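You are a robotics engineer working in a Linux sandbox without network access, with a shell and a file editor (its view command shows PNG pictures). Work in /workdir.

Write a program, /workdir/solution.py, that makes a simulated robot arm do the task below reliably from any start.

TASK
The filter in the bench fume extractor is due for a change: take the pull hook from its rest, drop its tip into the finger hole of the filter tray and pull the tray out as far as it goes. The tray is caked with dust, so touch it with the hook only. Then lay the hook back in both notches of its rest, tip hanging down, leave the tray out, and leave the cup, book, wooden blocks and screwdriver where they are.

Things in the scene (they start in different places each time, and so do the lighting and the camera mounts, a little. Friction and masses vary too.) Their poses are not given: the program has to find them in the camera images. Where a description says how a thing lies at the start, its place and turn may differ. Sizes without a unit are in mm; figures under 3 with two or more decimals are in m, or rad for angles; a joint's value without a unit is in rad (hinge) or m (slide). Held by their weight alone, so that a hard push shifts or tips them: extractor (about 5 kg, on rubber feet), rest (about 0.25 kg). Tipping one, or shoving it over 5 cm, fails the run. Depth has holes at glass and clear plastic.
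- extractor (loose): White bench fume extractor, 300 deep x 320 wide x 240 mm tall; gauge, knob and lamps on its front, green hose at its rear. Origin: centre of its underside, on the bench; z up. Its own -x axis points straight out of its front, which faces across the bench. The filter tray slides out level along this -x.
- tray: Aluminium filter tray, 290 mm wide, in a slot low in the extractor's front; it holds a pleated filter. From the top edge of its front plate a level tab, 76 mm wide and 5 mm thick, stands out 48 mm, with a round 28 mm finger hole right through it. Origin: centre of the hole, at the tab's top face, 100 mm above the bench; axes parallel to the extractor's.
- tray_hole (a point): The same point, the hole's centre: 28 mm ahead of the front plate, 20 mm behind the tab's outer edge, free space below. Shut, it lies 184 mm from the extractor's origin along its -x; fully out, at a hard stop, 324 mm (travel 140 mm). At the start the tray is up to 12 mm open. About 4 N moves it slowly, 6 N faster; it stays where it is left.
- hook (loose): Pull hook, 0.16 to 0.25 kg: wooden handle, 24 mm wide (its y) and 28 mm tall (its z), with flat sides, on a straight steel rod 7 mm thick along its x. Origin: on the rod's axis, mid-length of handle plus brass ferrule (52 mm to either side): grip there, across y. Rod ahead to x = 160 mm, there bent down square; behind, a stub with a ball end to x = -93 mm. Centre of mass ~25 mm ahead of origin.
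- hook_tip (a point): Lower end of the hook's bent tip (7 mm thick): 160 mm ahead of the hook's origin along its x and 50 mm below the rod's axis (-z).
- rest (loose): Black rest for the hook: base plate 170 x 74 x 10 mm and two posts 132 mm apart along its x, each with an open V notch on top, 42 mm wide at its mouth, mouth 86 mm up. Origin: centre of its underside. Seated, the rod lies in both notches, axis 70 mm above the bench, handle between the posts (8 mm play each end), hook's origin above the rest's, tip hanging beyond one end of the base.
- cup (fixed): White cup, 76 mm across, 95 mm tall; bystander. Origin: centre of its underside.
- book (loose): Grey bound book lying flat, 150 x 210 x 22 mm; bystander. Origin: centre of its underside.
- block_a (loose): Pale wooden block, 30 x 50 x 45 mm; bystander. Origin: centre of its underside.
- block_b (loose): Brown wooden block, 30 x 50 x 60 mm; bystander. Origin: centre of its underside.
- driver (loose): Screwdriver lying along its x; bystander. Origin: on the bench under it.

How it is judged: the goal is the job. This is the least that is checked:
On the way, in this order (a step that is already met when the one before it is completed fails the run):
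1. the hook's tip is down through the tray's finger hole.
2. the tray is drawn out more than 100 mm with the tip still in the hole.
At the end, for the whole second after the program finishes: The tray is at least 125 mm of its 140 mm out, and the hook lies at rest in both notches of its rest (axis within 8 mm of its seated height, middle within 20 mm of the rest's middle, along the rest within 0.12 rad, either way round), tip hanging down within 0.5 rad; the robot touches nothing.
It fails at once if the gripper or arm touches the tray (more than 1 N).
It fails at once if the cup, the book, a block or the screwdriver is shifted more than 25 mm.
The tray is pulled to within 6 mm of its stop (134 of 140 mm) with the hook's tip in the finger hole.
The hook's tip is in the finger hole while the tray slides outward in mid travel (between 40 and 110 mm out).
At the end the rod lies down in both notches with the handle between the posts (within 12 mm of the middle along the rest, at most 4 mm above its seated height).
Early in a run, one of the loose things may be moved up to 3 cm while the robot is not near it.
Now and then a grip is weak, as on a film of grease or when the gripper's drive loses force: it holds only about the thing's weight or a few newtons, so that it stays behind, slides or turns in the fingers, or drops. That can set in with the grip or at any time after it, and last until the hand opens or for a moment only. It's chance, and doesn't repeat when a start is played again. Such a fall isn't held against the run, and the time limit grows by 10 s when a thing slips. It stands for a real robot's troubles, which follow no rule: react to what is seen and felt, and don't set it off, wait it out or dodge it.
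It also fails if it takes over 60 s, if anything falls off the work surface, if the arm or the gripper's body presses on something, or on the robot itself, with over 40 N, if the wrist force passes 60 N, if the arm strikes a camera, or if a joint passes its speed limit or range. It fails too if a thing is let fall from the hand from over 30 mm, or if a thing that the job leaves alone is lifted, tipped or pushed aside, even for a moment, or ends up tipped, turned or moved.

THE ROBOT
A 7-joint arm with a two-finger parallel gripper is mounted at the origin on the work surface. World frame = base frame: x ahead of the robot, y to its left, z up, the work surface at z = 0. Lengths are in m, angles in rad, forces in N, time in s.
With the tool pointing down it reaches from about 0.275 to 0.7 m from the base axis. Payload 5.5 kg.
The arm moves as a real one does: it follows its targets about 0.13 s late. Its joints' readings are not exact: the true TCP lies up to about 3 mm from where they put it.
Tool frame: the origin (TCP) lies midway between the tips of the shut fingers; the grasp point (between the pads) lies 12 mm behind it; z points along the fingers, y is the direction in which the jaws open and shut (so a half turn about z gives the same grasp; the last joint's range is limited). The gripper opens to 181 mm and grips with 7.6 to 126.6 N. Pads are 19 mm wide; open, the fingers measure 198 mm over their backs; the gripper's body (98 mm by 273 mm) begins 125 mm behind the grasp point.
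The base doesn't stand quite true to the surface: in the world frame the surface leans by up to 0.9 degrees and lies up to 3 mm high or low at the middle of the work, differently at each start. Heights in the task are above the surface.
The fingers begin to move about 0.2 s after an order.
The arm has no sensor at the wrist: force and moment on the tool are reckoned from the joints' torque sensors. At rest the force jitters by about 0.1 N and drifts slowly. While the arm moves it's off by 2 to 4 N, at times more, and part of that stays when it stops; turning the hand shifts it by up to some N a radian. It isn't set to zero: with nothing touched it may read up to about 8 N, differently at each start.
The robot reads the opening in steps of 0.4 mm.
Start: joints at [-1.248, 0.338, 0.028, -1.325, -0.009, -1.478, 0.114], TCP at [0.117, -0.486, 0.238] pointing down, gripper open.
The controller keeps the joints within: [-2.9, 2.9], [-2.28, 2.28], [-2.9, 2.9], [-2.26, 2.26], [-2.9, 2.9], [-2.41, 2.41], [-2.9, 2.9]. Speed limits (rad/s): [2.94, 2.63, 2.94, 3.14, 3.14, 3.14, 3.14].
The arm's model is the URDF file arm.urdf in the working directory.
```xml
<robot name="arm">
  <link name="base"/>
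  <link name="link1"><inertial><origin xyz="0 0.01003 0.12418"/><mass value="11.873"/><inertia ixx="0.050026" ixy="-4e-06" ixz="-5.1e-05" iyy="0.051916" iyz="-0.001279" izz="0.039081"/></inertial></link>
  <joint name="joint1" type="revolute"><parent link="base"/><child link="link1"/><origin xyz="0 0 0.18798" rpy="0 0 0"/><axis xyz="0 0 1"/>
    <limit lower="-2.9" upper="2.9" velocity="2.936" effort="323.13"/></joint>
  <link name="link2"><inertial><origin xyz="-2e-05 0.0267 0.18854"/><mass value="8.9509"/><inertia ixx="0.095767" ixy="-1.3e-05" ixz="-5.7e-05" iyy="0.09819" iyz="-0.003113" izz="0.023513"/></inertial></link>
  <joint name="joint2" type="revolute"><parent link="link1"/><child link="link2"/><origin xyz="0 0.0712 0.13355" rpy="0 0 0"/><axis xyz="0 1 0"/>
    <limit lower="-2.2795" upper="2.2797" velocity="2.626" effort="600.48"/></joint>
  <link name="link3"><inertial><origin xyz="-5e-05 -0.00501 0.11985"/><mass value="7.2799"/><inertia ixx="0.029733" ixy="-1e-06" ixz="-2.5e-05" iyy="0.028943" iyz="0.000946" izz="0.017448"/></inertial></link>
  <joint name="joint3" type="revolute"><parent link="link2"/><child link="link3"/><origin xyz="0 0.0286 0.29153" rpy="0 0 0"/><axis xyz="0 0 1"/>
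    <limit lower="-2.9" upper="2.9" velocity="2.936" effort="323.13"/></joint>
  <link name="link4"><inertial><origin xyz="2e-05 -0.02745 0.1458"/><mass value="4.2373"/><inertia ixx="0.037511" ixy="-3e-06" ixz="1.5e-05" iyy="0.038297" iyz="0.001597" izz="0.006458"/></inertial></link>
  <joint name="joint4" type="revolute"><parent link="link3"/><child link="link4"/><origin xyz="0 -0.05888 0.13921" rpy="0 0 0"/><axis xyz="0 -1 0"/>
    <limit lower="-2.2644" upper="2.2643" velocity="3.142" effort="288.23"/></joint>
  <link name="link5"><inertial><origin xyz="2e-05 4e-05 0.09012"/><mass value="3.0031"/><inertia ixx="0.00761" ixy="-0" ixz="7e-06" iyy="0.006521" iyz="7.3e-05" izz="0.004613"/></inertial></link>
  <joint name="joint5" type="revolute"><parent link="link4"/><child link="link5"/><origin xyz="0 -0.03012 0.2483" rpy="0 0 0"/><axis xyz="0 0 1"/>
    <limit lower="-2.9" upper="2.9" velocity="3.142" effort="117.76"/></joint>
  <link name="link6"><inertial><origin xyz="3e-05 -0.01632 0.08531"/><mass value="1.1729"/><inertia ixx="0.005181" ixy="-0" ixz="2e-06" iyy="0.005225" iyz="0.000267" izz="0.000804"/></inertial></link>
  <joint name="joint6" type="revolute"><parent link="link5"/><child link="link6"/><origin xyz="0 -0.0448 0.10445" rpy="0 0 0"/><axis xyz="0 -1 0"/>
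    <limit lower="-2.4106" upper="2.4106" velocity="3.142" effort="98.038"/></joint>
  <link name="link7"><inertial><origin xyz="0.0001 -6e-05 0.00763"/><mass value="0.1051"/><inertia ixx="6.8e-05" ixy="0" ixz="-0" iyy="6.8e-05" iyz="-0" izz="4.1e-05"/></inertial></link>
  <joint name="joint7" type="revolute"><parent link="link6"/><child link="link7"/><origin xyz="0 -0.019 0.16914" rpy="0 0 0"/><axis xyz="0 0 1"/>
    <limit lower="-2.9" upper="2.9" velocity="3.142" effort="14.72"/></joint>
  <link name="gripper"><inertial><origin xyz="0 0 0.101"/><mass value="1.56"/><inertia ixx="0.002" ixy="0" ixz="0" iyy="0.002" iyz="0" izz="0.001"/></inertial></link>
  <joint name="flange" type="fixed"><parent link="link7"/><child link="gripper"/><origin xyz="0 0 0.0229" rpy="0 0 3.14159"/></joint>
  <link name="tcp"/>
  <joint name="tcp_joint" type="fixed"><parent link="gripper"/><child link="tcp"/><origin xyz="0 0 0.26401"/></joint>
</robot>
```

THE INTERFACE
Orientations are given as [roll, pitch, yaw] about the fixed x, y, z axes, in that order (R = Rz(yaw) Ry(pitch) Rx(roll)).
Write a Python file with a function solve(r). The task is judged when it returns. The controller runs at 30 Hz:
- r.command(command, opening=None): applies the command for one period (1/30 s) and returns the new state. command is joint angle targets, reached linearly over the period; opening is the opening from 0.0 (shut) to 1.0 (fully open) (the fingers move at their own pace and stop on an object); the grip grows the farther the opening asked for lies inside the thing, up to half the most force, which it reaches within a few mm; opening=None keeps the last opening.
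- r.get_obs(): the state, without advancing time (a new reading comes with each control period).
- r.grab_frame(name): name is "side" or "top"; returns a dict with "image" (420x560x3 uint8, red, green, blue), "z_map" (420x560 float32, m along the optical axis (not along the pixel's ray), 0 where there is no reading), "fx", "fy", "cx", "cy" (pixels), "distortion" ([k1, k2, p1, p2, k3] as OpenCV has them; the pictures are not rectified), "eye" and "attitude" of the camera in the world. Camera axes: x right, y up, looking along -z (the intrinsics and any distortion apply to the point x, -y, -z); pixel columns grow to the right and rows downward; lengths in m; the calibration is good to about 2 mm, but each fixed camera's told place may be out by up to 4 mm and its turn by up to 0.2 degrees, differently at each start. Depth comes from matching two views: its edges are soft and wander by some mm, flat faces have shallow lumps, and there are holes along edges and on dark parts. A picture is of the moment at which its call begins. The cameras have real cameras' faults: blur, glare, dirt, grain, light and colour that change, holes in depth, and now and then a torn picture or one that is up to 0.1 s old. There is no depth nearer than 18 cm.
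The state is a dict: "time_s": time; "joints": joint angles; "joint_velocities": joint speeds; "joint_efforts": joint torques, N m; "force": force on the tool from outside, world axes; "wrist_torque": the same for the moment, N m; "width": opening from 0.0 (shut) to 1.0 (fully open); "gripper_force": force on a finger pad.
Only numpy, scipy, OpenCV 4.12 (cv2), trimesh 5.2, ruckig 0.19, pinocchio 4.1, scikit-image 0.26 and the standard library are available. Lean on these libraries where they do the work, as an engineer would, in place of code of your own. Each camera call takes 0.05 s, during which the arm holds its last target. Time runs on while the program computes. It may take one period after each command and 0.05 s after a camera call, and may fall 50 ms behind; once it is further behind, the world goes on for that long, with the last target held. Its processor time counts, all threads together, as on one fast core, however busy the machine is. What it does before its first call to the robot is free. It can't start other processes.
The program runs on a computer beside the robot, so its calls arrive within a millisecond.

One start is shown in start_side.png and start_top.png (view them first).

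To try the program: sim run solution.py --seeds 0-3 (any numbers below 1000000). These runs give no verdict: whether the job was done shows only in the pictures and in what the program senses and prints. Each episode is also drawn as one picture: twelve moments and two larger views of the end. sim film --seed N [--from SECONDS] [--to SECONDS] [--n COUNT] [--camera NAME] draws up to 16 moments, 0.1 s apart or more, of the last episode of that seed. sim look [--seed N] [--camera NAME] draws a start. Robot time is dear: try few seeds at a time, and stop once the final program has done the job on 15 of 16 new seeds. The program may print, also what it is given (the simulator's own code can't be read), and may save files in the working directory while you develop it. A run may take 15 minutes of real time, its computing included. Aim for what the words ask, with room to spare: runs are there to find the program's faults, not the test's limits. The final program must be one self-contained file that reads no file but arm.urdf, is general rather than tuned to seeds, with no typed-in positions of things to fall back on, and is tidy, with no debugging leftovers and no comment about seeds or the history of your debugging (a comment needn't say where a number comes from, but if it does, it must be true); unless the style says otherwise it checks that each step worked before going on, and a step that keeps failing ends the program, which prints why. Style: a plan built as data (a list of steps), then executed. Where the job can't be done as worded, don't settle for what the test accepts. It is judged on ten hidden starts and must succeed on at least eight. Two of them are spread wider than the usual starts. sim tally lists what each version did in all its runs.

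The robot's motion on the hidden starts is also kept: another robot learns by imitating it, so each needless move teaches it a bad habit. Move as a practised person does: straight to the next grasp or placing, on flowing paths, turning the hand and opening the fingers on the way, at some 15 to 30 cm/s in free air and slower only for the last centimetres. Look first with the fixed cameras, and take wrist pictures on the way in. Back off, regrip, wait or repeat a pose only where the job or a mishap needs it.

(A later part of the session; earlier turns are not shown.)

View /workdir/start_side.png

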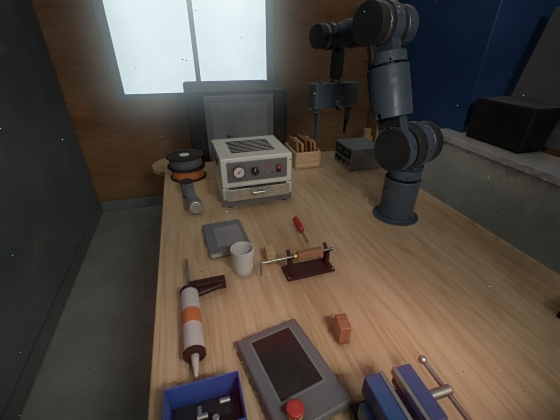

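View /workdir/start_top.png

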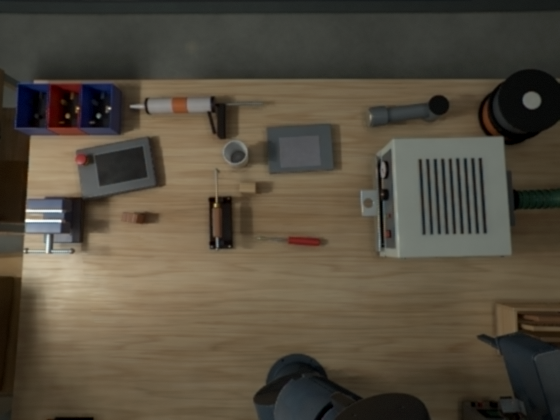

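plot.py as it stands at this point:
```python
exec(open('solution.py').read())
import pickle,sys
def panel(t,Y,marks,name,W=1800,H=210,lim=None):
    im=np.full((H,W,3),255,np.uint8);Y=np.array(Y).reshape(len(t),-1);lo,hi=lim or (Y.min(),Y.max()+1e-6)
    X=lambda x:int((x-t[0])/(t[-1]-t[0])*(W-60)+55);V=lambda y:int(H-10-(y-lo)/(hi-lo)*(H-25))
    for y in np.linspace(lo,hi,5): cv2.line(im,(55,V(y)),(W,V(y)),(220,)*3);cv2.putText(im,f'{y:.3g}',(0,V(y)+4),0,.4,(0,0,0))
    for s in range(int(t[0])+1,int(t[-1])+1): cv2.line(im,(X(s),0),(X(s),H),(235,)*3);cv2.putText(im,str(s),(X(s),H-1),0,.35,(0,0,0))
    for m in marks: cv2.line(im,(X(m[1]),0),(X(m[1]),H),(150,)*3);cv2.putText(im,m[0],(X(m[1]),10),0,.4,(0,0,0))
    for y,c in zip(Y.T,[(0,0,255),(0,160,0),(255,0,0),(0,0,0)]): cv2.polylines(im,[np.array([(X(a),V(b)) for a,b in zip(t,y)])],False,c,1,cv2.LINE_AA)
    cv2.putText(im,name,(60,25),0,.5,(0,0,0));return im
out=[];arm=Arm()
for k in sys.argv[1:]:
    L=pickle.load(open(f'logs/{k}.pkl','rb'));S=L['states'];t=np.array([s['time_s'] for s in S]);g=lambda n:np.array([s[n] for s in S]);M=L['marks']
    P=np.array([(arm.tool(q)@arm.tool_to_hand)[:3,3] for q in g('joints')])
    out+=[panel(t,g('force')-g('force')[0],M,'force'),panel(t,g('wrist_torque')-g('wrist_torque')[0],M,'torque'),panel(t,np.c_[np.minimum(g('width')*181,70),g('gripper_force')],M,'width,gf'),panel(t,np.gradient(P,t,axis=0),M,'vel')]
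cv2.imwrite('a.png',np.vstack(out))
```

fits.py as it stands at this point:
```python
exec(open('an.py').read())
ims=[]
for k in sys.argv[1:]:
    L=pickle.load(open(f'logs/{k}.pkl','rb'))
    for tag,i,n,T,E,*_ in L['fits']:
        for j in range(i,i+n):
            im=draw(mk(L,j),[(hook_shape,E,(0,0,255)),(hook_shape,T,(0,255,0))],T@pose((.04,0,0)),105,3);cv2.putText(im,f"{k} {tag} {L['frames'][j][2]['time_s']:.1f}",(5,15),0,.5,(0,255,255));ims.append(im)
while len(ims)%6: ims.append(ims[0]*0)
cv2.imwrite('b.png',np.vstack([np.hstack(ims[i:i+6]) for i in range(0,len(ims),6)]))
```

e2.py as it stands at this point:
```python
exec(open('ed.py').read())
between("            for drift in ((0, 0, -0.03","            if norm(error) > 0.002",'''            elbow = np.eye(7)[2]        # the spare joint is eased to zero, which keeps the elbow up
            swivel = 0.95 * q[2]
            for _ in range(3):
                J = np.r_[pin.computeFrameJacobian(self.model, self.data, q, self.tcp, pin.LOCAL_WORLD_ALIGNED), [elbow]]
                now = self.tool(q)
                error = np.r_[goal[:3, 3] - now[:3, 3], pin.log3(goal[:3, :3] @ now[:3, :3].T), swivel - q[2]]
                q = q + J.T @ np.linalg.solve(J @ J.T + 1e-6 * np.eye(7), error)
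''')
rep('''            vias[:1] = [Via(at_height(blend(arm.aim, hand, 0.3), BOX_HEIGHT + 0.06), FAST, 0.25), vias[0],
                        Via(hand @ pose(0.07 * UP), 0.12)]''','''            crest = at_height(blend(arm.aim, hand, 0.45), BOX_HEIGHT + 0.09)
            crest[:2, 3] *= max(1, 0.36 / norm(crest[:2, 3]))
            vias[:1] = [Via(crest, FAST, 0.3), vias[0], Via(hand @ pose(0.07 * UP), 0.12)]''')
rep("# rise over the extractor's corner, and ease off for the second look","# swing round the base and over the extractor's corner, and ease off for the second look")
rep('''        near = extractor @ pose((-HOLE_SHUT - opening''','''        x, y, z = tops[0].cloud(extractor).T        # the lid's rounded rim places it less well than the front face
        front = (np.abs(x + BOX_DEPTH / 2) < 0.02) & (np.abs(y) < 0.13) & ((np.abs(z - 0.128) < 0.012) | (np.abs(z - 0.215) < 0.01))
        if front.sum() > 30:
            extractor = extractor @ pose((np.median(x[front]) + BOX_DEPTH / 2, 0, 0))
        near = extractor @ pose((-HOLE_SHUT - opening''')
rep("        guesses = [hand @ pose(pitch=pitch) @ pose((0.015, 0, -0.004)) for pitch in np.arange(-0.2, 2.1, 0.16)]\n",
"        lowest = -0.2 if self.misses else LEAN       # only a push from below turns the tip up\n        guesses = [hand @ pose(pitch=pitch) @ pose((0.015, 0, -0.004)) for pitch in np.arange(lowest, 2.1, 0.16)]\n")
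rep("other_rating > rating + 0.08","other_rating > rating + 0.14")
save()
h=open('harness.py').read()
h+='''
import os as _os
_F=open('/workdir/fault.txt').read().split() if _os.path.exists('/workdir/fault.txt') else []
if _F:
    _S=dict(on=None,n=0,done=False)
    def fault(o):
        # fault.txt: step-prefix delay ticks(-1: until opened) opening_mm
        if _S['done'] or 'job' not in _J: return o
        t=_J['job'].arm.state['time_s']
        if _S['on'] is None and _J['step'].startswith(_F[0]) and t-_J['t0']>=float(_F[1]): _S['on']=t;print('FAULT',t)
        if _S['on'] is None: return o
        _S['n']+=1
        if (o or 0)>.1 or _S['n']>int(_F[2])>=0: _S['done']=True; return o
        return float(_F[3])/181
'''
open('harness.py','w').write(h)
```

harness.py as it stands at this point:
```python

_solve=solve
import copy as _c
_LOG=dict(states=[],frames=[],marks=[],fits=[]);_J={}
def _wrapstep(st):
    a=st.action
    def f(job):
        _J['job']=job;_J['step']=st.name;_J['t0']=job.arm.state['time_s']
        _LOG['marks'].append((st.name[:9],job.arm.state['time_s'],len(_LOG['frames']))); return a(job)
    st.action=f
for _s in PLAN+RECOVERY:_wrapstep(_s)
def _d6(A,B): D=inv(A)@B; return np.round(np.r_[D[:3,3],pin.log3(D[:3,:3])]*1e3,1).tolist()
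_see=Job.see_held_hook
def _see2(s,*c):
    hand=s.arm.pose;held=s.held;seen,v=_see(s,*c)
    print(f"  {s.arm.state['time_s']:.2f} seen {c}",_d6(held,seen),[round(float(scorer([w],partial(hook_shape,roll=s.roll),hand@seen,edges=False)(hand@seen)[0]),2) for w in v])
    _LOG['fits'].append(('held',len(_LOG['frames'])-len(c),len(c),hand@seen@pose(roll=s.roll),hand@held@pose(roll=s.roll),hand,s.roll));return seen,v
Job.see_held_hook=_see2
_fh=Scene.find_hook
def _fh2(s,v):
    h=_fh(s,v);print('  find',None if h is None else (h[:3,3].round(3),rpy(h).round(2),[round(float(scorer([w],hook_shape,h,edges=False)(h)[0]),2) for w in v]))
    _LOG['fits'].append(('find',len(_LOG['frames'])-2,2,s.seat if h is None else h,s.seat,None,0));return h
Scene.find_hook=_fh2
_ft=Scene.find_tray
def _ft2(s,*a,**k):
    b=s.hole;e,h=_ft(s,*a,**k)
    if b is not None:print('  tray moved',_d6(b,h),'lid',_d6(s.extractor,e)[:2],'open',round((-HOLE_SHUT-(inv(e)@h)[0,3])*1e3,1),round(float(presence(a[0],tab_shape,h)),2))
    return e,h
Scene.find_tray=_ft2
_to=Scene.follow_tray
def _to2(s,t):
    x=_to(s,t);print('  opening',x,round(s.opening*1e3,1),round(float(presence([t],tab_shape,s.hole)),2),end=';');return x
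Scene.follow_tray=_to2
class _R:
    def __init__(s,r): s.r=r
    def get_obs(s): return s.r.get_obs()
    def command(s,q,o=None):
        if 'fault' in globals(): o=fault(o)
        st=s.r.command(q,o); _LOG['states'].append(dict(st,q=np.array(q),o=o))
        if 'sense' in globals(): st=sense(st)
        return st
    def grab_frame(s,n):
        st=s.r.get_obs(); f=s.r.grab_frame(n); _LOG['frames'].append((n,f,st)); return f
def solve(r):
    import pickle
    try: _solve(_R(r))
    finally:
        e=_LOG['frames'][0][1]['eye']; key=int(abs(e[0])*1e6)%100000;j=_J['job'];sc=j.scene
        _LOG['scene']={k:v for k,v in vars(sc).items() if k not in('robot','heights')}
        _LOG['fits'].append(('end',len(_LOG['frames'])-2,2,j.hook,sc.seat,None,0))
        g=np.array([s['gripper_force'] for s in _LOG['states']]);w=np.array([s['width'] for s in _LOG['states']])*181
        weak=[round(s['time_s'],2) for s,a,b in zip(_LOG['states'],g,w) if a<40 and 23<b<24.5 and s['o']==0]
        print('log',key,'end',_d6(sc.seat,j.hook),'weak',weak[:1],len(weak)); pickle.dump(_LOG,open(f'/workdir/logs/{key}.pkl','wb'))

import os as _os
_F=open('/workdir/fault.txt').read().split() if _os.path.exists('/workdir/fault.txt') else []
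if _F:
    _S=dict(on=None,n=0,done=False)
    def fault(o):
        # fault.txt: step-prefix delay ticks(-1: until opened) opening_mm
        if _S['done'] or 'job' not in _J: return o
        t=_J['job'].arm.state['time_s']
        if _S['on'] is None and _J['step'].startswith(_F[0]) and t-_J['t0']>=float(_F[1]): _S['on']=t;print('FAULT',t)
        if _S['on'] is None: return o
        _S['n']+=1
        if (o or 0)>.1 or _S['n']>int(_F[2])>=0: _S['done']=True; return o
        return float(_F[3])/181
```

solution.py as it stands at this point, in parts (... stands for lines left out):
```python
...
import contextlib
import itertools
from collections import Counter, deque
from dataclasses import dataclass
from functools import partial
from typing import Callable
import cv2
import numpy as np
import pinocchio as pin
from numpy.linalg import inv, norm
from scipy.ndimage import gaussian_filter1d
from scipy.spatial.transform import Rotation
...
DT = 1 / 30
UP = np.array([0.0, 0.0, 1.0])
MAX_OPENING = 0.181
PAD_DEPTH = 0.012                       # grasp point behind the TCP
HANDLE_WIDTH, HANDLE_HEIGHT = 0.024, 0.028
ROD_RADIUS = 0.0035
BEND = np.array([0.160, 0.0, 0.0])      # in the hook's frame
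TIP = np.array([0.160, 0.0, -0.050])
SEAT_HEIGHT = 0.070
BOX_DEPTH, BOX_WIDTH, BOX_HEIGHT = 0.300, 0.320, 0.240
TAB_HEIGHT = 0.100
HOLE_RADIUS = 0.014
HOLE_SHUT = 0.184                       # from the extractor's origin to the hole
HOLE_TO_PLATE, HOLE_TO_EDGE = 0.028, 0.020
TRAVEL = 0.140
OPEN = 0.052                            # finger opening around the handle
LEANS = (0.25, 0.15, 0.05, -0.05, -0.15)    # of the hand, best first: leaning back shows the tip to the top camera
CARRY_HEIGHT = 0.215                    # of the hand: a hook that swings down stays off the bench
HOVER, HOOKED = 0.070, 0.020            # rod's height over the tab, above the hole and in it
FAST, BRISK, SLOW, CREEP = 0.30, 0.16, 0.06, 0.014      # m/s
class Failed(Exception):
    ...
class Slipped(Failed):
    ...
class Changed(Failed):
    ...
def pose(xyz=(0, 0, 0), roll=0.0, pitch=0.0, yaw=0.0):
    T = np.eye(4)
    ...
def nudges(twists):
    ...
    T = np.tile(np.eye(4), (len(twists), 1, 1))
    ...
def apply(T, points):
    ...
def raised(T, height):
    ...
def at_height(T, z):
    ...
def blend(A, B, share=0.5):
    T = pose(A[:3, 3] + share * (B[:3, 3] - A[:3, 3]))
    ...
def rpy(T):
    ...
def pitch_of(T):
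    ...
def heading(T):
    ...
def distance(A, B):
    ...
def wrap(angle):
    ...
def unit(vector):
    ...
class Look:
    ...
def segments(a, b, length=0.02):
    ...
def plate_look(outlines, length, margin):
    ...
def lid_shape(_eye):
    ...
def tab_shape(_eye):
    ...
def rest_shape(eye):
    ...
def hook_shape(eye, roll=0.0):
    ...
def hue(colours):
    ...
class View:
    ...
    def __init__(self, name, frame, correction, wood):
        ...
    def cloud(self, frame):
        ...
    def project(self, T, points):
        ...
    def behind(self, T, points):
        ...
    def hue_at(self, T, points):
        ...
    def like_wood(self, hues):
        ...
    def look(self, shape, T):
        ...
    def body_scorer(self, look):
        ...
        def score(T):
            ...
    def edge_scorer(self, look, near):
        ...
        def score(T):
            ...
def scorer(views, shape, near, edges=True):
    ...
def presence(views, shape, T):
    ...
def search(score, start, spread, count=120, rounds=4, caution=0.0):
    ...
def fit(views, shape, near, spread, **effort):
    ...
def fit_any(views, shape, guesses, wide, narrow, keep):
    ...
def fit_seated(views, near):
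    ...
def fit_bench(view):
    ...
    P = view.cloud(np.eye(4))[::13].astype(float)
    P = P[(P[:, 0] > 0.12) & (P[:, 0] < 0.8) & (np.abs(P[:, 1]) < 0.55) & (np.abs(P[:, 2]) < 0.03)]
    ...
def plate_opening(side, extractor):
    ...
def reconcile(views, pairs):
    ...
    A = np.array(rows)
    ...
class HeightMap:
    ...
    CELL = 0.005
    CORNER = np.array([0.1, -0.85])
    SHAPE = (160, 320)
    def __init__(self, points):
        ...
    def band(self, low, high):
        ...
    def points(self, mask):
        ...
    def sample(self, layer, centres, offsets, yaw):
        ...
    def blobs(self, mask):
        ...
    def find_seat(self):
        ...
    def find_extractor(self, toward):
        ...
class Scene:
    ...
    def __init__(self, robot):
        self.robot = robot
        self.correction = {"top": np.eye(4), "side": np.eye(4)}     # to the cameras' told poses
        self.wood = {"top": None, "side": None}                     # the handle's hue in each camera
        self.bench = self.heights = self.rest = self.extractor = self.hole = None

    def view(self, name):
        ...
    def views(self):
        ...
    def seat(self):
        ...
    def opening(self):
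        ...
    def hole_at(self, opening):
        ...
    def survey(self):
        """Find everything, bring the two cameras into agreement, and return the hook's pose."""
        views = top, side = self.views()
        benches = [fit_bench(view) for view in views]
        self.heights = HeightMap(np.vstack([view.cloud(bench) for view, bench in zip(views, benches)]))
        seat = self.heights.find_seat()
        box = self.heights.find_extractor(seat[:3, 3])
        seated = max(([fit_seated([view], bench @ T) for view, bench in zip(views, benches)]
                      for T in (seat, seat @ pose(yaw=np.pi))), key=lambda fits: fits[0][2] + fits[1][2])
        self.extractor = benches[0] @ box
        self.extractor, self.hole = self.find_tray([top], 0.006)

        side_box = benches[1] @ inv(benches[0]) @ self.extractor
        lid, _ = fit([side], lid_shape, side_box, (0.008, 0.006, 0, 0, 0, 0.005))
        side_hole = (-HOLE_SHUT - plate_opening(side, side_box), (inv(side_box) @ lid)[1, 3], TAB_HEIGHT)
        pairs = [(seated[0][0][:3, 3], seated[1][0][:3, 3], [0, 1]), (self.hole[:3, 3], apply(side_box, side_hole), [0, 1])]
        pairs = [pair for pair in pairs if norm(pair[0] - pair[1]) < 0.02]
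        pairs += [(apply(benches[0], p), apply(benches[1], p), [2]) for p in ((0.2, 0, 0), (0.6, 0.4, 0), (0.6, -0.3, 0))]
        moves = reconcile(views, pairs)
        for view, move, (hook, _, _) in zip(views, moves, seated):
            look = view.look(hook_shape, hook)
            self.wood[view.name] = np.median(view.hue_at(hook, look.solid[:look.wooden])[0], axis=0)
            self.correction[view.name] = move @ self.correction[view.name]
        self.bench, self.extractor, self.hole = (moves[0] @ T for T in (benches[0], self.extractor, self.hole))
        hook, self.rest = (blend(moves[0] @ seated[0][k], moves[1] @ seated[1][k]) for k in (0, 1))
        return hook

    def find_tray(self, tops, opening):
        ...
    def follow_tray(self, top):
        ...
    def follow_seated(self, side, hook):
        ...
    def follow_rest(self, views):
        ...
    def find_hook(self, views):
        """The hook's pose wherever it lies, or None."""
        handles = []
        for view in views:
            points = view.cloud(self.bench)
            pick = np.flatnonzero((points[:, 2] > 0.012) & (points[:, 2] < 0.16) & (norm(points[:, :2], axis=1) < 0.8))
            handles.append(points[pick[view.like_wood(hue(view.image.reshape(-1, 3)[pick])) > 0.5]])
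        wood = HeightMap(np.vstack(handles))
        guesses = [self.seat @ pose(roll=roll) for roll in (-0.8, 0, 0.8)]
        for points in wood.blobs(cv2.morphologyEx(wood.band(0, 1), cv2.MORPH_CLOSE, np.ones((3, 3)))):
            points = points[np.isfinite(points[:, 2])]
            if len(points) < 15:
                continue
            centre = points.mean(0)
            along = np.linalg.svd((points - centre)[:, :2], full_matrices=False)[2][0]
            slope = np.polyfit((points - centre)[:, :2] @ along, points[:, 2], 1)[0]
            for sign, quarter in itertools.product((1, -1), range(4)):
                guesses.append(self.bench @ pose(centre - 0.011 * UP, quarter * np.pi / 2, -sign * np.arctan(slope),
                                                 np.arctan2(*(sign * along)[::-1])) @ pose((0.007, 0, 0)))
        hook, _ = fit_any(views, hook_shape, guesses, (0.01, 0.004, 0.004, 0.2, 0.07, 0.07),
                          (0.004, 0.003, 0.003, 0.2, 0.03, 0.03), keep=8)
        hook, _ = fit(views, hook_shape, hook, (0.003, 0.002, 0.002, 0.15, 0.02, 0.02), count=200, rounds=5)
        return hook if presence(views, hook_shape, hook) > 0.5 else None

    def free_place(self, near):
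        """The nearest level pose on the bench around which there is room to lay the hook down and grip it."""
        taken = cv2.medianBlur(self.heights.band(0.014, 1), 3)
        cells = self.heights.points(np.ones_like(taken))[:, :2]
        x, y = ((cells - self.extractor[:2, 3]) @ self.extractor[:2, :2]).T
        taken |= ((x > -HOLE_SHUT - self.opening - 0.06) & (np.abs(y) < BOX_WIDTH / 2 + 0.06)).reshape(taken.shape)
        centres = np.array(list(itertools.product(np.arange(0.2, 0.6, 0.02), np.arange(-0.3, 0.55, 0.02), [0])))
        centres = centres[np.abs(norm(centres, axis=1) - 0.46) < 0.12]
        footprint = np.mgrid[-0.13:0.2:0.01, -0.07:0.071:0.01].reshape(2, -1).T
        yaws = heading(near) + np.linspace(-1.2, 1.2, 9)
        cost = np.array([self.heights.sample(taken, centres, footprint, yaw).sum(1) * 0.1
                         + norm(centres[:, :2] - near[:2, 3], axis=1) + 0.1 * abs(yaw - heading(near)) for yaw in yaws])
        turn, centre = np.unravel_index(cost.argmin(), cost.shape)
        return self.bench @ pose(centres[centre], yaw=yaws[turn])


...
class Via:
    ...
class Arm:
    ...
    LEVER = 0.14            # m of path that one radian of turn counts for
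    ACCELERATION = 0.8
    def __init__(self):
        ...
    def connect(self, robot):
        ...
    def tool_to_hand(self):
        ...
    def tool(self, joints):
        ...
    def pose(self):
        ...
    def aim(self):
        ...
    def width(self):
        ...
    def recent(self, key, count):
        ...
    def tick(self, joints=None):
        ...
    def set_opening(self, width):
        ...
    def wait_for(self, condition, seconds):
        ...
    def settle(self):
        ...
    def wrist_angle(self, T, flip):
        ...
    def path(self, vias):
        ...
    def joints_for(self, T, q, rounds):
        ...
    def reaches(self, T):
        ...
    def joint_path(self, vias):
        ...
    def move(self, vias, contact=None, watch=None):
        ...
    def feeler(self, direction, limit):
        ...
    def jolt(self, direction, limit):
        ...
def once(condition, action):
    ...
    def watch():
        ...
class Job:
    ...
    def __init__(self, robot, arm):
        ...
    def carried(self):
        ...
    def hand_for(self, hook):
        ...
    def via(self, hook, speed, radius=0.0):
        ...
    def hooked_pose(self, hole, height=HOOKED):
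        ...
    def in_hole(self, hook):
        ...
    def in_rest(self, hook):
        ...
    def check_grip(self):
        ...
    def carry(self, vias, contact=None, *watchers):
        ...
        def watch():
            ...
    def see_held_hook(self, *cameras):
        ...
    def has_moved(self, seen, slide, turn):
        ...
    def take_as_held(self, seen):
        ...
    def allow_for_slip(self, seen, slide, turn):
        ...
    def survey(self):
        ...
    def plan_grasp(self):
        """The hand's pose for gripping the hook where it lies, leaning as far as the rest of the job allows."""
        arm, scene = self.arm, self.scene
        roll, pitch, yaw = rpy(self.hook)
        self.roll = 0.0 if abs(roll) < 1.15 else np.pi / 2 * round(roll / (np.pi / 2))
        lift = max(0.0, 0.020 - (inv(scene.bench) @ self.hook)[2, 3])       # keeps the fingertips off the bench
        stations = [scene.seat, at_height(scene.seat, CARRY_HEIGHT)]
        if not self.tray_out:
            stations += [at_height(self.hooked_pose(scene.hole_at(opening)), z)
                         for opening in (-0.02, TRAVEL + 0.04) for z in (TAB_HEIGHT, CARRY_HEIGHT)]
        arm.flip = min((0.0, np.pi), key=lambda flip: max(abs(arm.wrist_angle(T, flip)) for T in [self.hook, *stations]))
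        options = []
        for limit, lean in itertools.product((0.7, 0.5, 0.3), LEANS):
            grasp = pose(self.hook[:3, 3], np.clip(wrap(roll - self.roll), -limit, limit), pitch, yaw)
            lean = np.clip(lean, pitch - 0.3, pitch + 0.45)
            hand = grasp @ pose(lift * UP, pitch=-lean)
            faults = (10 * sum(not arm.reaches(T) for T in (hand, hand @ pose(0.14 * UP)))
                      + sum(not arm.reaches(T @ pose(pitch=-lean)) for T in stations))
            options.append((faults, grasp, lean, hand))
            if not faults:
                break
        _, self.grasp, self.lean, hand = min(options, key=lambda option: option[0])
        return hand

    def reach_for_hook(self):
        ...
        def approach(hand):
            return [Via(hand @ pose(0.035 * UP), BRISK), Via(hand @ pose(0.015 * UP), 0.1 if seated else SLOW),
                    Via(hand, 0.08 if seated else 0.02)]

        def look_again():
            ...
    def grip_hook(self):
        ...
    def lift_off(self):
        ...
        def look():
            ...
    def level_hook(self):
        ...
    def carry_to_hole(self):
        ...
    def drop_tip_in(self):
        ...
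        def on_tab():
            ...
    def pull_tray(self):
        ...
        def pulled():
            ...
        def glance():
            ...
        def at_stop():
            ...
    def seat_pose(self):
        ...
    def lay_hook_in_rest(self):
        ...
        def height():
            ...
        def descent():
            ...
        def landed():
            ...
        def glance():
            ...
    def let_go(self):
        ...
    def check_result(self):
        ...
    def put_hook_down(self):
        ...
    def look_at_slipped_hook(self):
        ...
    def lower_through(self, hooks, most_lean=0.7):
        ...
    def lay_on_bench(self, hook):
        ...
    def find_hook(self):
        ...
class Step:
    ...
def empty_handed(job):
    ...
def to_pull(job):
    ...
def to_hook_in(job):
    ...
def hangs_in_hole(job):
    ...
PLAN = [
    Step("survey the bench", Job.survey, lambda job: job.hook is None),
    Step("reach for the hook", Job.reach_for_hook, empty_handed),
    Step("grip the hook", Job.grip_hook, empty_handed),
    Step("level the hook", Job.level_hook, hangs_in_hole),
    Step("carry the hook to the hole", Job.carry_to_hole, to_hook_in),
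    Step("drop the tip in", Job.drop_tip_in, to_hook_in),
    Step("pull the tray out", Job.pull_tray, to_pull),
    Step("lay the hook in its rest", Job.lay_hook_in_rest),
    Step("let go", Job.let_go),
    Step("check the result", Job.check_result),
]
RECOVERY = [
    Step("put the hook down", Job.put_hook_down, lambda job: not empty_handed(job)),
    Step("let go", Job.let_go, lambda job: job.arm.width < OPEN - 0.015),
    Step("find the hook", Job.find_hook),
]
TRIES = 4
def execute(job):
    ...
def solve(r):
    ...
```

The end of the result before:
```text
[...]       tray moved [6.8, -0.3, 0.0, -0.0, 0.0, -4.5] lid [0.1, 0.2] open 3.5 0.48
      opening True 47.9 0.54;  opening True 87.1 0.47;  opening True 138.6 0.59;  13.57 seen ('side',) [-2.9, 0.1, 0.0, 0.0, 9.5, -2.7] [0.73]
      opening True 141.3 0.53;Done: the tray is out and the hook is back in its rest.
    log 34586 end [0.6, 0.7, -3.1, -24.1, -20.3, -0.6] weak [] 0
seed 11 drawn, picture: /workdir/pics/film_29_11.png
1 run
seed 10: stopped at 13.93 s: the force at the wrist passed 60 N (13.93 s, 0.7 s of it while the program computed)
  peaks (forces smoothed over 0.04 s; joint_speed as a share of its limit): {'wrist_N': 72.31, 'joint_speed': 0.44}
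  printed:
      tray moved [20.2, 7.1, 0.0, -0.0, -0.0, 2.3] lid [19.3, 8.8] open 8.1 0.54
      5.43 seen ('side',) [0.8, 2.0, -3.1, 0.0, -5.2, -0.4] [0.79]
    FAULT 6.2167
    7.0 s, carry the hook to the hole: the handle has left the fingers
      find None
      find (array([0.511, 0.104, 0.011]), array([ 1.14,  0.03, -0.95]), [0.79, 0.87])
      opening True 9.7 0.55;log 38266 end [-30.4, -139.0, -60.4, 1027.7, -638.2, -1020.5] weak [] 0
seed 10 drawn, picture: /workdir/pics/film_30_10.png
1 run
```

```bash
cd /workdir; python3 plot.py 34586 38266; python3 fits.py 38266; sim film --seed 10 --from 6.2 --to 13.9 --n 12
```

View /workdir/a.png

View /workdir/b.png

View /workdir/pics/film_30_10.png

```text
picture: /workdir/pics/part_1_10.png
```

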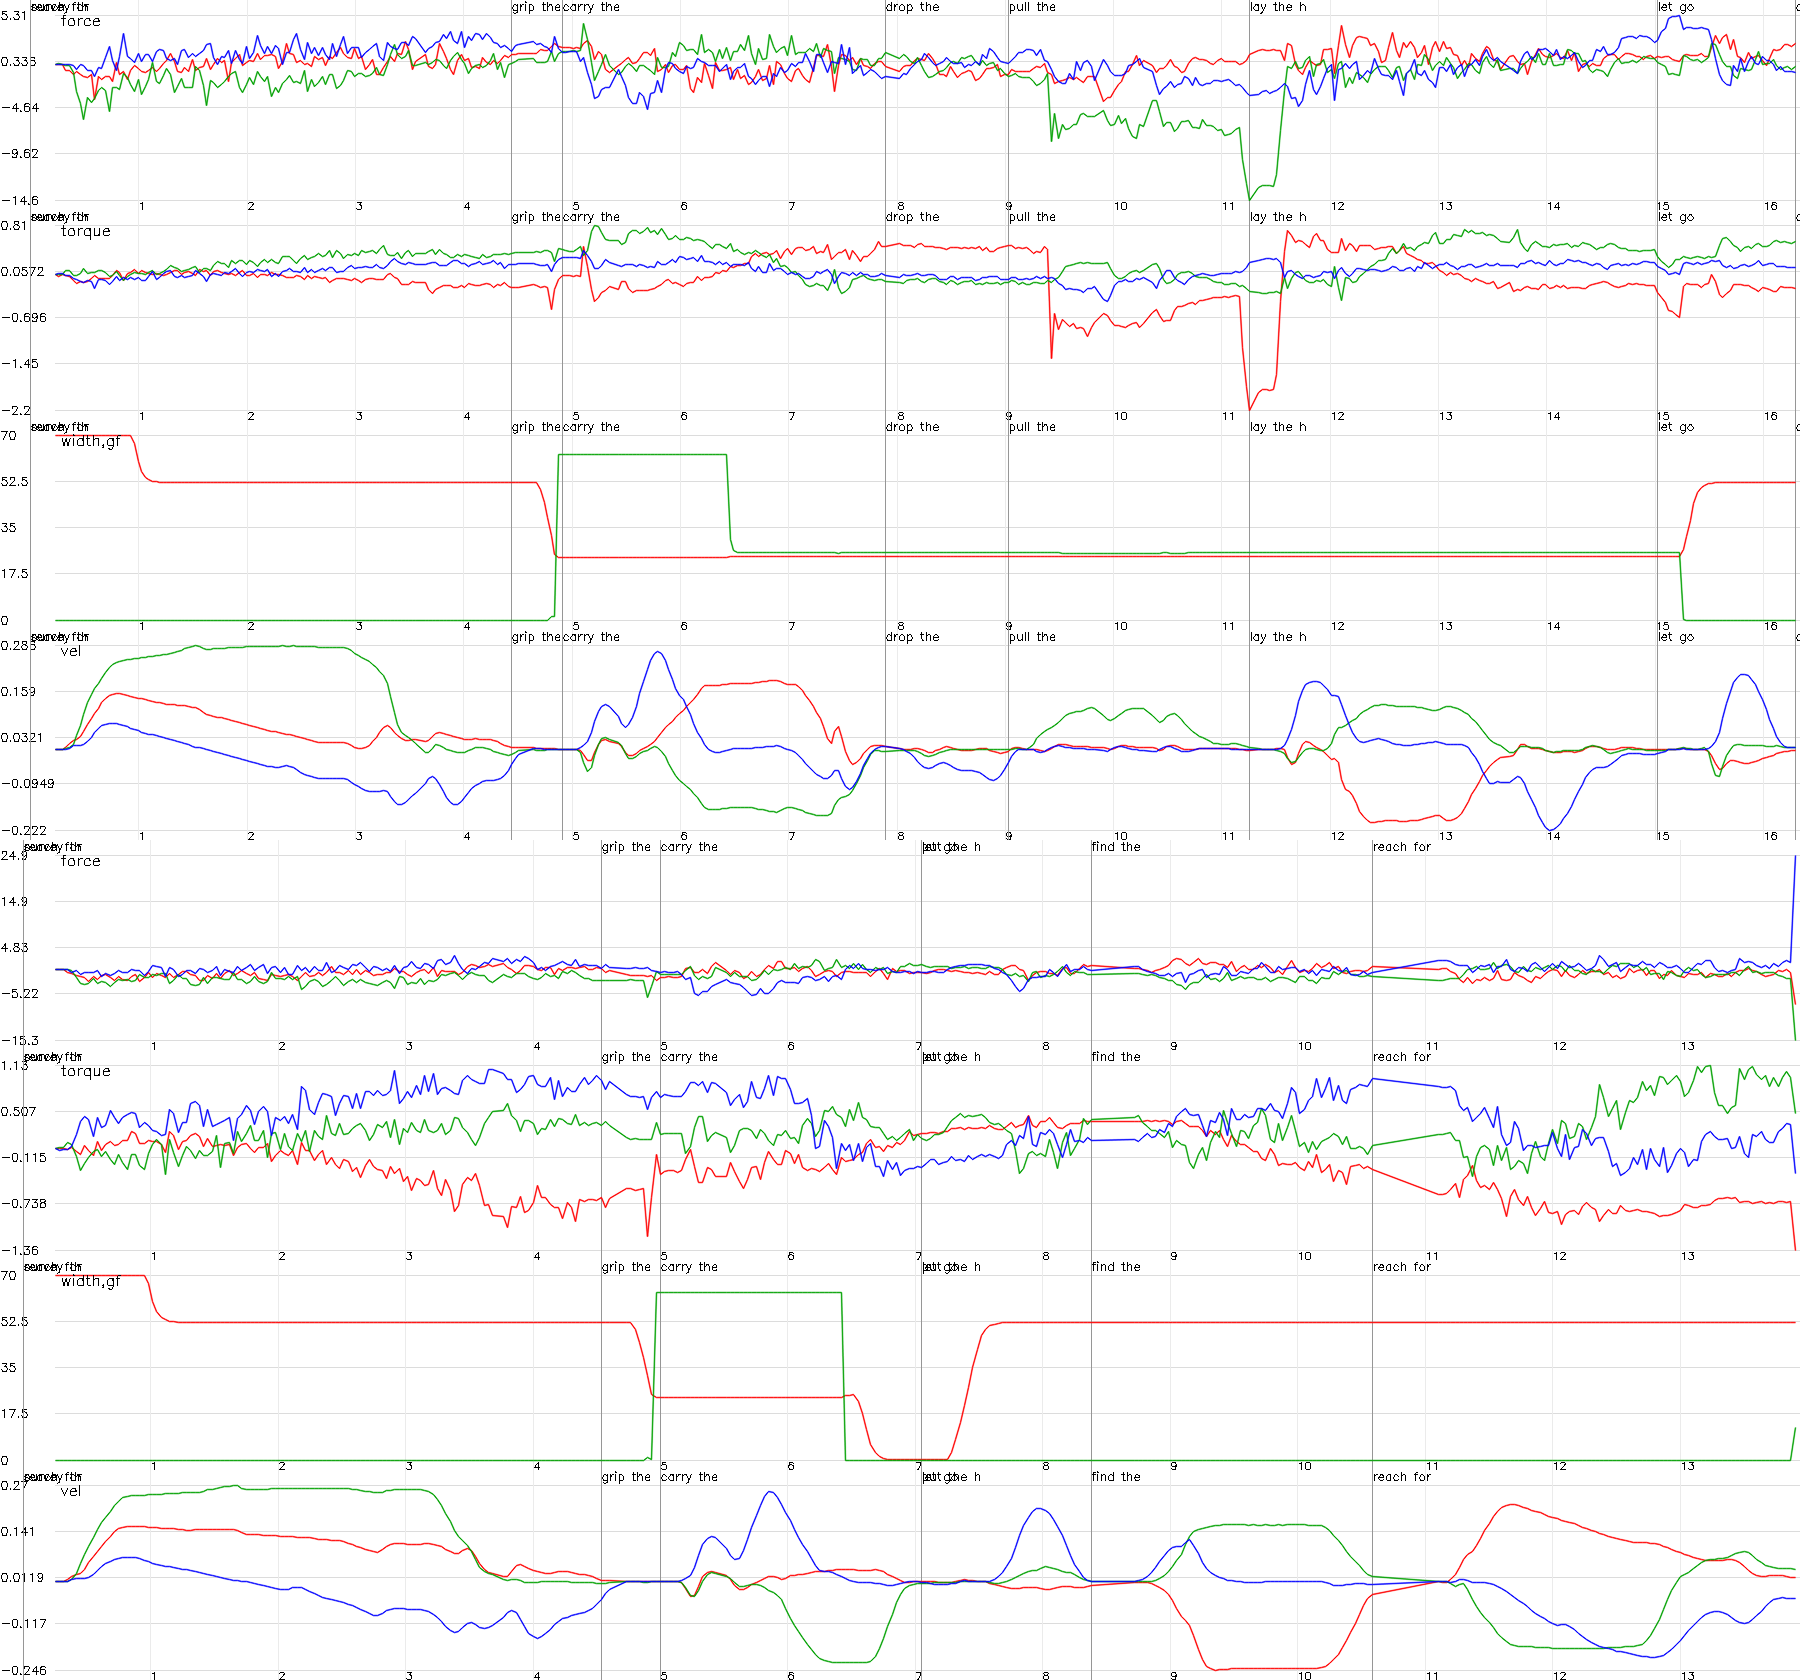

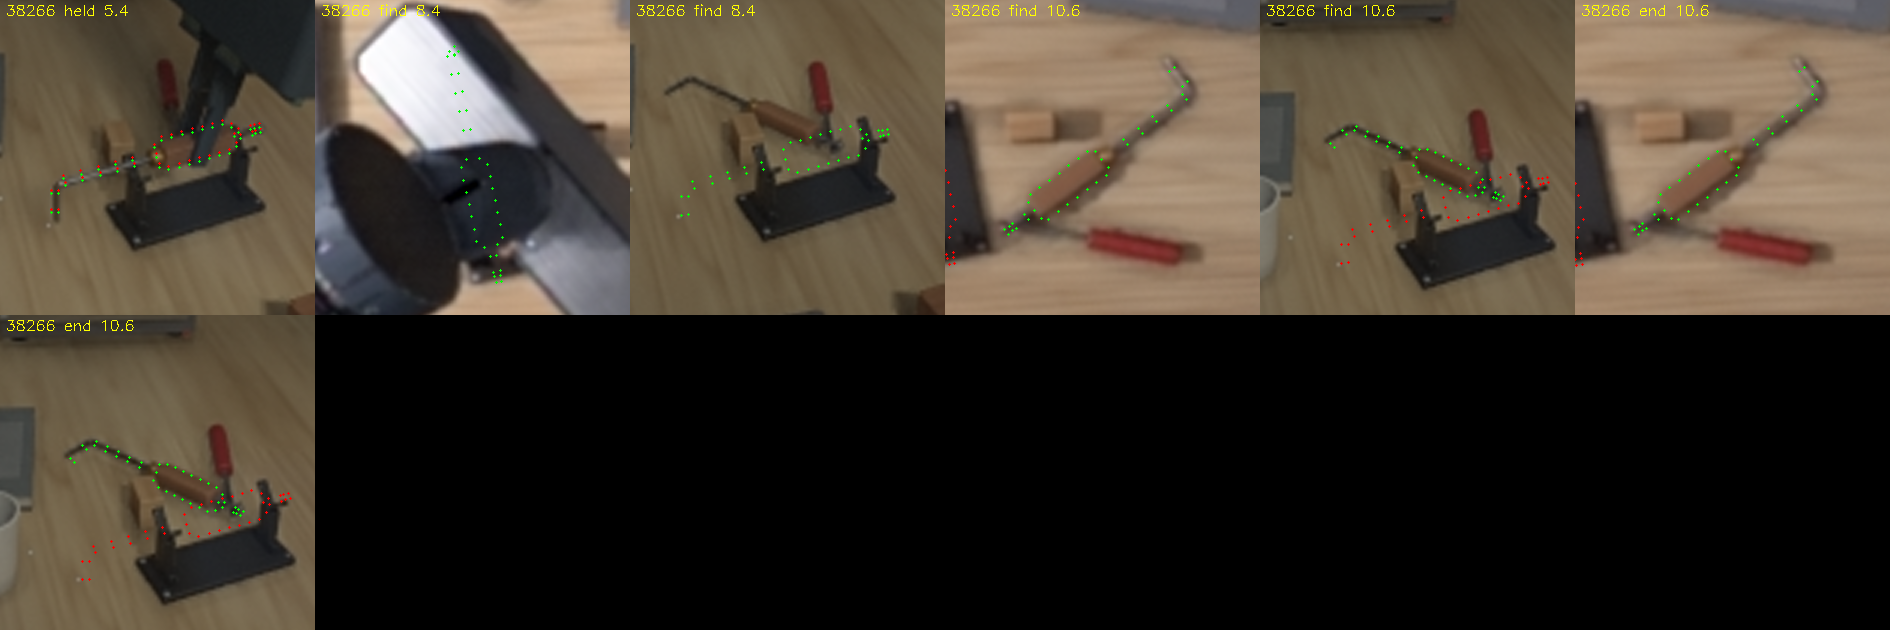

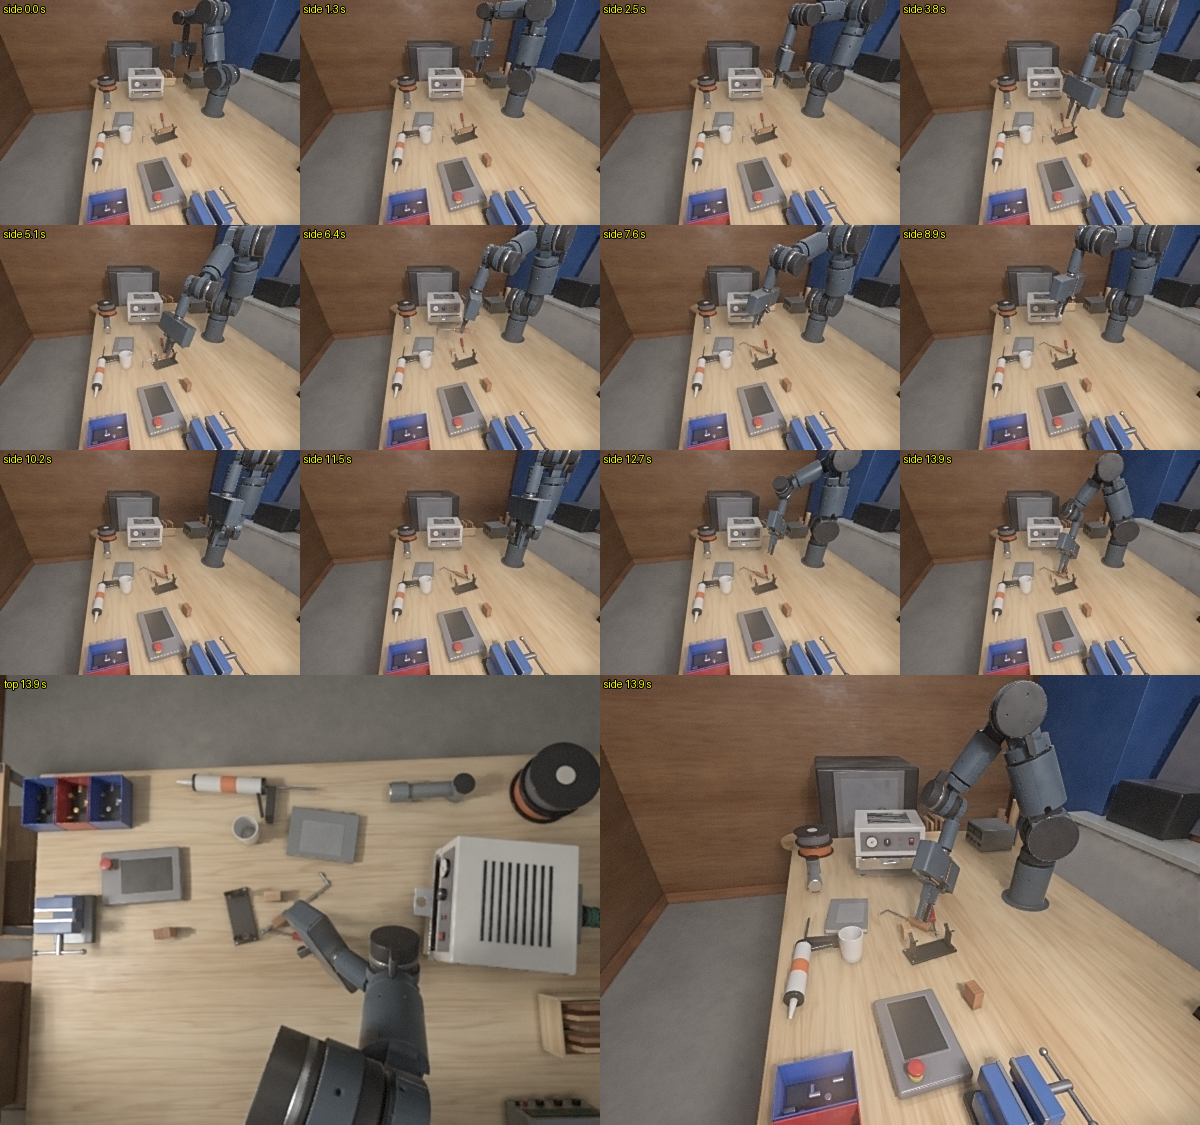

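```bash
cd /workdir; cat > e4.py <<'E'
exec(open('ed.py').read())
rep('''        self.roll = 0.0 if abs(roll) < 1.15 else np.pi / 2 * round(roll / (np.pi / 2))
        lift = max(0.0, 0.020 - (inv(scene.bench) @ self.hook)[2, 3])       # keeps the fingertips off the bench
''','''        seated = self.in_rest(self.hook)        # only there is there room to roll the hand
        self.roll = 0.0 if seated and abs(roll) < 1.15 else np.pi / 2 * round(roll / (np.pi / 2))
        lift = max(0.0, 0.021 - (inv(scene.bench) @ self.hook)[2, 3])       # keeps the fingertips off the bench
        along = 0.0 if seated else min((0.0, 0.012, -0.012, 0.024, -0.028), key=lambda x: scene.clutter(self.hook, x))
''')
rep("itertools.product((0.7, 0.5, 0.3), LEANS)","itertools.product((0.7, 0.5, 0.3) if seated else (0.0,), LEANS)")
rep("hand = grasp @ pose(lift * UP, pitch=-lean)","hand = grasp @ pose((along, 0, lift), pitch=-lean)")
rep('''            return [Via(hand @ pose(0.035 * UP), BRISK), Via(hand @ pose(0.015 * UP), 0.1 if seated else SLOW),
                    Via(hand, 0.08 if seated else 0.02)]
''','''            if seated:
                return [Via(hand @ pose(0.03 * UP), BRISK), Via(hand, 0.09)]
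            tight = 0.016 + scene.clutter(self.hook, (inv(self.hook) @ hand)[0, 3])
            return [Via(hand @ pose((tight + 0.02) * UP), BRISK), Via(hand @ pose(tight * UP), SLOW), Via(hand, 0.018)]
''')
rep('''    def free_place(self''','''    def clutter(self, hook, along):
        """How far other things stand up into the fingers' way at a place along a stray hook's handle."""
        level = inv(self.bench) @ hook
        fingers = np.array(list(itertools.product(along + np.linspace(-0.018, 0.012, 7), (-0.036, -0.029, 0.029, 0.036))))
        heights = self.around.sample(np.nan_to_num(self.around.height), level[None, :3, 3], fingers, rpy(level)[2])
        return float(np.clip(np.sort(heights[0])[-3] - max(level[2, 3] - PAD_DEPTH, 0.014), 0, 0.07))

    def free_place(self''')
rep('''        handles = []
        for view in views:
            points = view.cloud(self.bench)
''','''        handles, clouds = [], [view.cloud(self.bench) for view in views]
        self.around = HeightMap(np.vstack([points[points[:, 2] < 0.12] for points in clouds]))
        for view, points in zip(views, clouds):
''')
rep("        self.bench = self.heights = self.rest = self.extractor = self.hole = None\n","        self.bench = self.rest = self.extractor = self.hole = None\n        self.heights = self.around = None                           # height maps: at the start, and around a stray hook\n")
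rep("        seat = self.heights.find_seat()\n","        self.around = self.heights\n        seat = self.heights.find_seat()\n")
save()
h=open('harness.py').read().replace("('robot','heights')","('robot','heights','around')");open('harness.py','w').write(h)
E
python3 e4.py; cat solution.py harness.py > dev.py
echo "carry 1.2 3 25" > fault.txt; sim run dev.py --seeds 10;  echo "carry 1.2 -1 23.97" > fault.txt; sim run dev.py --seeds 7
```

```text
seed 10: stopped at 17.16 s: the force at the wrist passed 60 N (17.16 s, 0.74 s of it while the program computed)
  peaks (forces smoothed over 0.04 s; joint_speed as a share of its limit): {'wrist_N': 72.49, 'joint_speed': 0.39}
  printed:
      tray moved [19.9, 7.1, 0.0, -0.0, 0.0, -0.3] lid [19.0, 8.7] open 8.0 0.55
      5.42 seen ('side',) [0.3, 1.1, -3.6, 0.0, -5.8, 0.0] [0.81]
    FAULT 6.2083
    7.0 s, carry the hook to the hole: the handle has left the fingers
      find None
      find (array([0.546, 0.114, 0.012]), array([ 2.75,  0.26, -2.2 ]), [0.46, 0.65])
      opening True 7.9 0.56;14.8 s, reach for the hook: the fingers met something on the way to the handle
      find (array([ 0.601, -0.329,  0.057]), array([ 2.99, -0.19,  3.  ]), [0.53, 0.42])
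      opening True 8.0 0.52;log 38266 end [-31.6, -582.5, -9.2, -528.4, -2928.1, -256.9] weak [] 0
seed 10 drawn, picture: /workdir/pics/film_31_10.png
1 run
seed 7: ran (39.92 s, 0.42 s of it while the program computed)
  peaks (forces smoothed over 0.04 s; joint_speed as a share of its limit): {'wrist_N': 11.97, 'joint_speed': 0.68}
  printed:
      tray moved [8.1, -12.7, -0.0, 0.0, -0.0, -4.0] lid [7.9, -13.4] open 2.4 0.58
      5.32 seen ('side',) [-1.8, -0.6, -1.7, -0.0, 4.5, -1.9] [0.76]
    FAULT 6.1
    7.0 s, carry the hook to the hole: the grip has gone weak
      7.03 seen ('top', 'side') [1.4, 0.3, 14.7, 0.6, 1618.7, 0.5] [0.18, 0.09]
      opening True -2.3 0.53;  9.26 seen ('top', 'side') [13.2, 7.3, 39.7, 9.2, -1684.1, -8.2] [-0.04, 0.15]
      opening True 2.4 0.58;9.3 s, put the hook down: the path leaves the arm's reach
      9.26 seen ('top', 'side') [-45.3, 8.1, 25.5, -8.9, 1116.6, -14.3] [-0.0, 0.11]
      opening True 2.1 0.55;  10.12 seen ('top', 'side') [-0.8, -0.7, -0.2, -0.0, 4.3, -1.1] [-0.3, 0.08]
      opening True 2.5 0.43;  find (array([0.543, 0.15 , 0.013]), array([-1.79,  0.09, -1.5 ]), [0.8, 0.48])
      opening True 2.4 0.56;  19.78 seen ('side',) [-0.0, -0.0, 0.4, -0.0, -5.7, -2.1] [0.42]
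      22.30 seen ('side',) [0.1, -2.1, 3.1, 0.0, -43.9, 1.1] [0.79]
      opening False 2.4 0.02;24.9 s, check the result: the tray is not out yet
      tray moved [0.2, -0.0, 0.0, 0.0, 0.0, 1.7] lid [0.6, -0.1] open 2.8 0.59
      27.45 seen ('side',) [-0.9, -2.8, 0.4, -0.0, 30.8, -0.3] [0.71]
      29.77 seen ('top', 'side') [-2.0, 1.5, -0.1, 0.0, -1.9, 1.1] [0.37, 0.69]
      tray moved [4.1, 0.4, 0.0, -0.0, 0.0, -4.1] lid [1.2, 0.5] open -0.0 0.45
      opening True 35.7 0.52;  opening True 84.1 0.58;  opening True 137.0 0.5;  35.38 seen ('side',) [-0.6, -2.9, 2.2, 0.0, -48.5, -2.1] [0.8]
      35.80 seen ('side',) [-1.0, -3.0, 2.7, -0.0, -44.0, -1.6] [0.75]
      opening True 138.6 0.52;Done: the tray is out and the hook is back in its rest.
    log 7213 end [0.2, -1.1, -3.4, 17.5, -21.3, -0.4] weak [] 0
seed 7 drawn, picture: /workdir/pics/film_32_7.png
1 run
```

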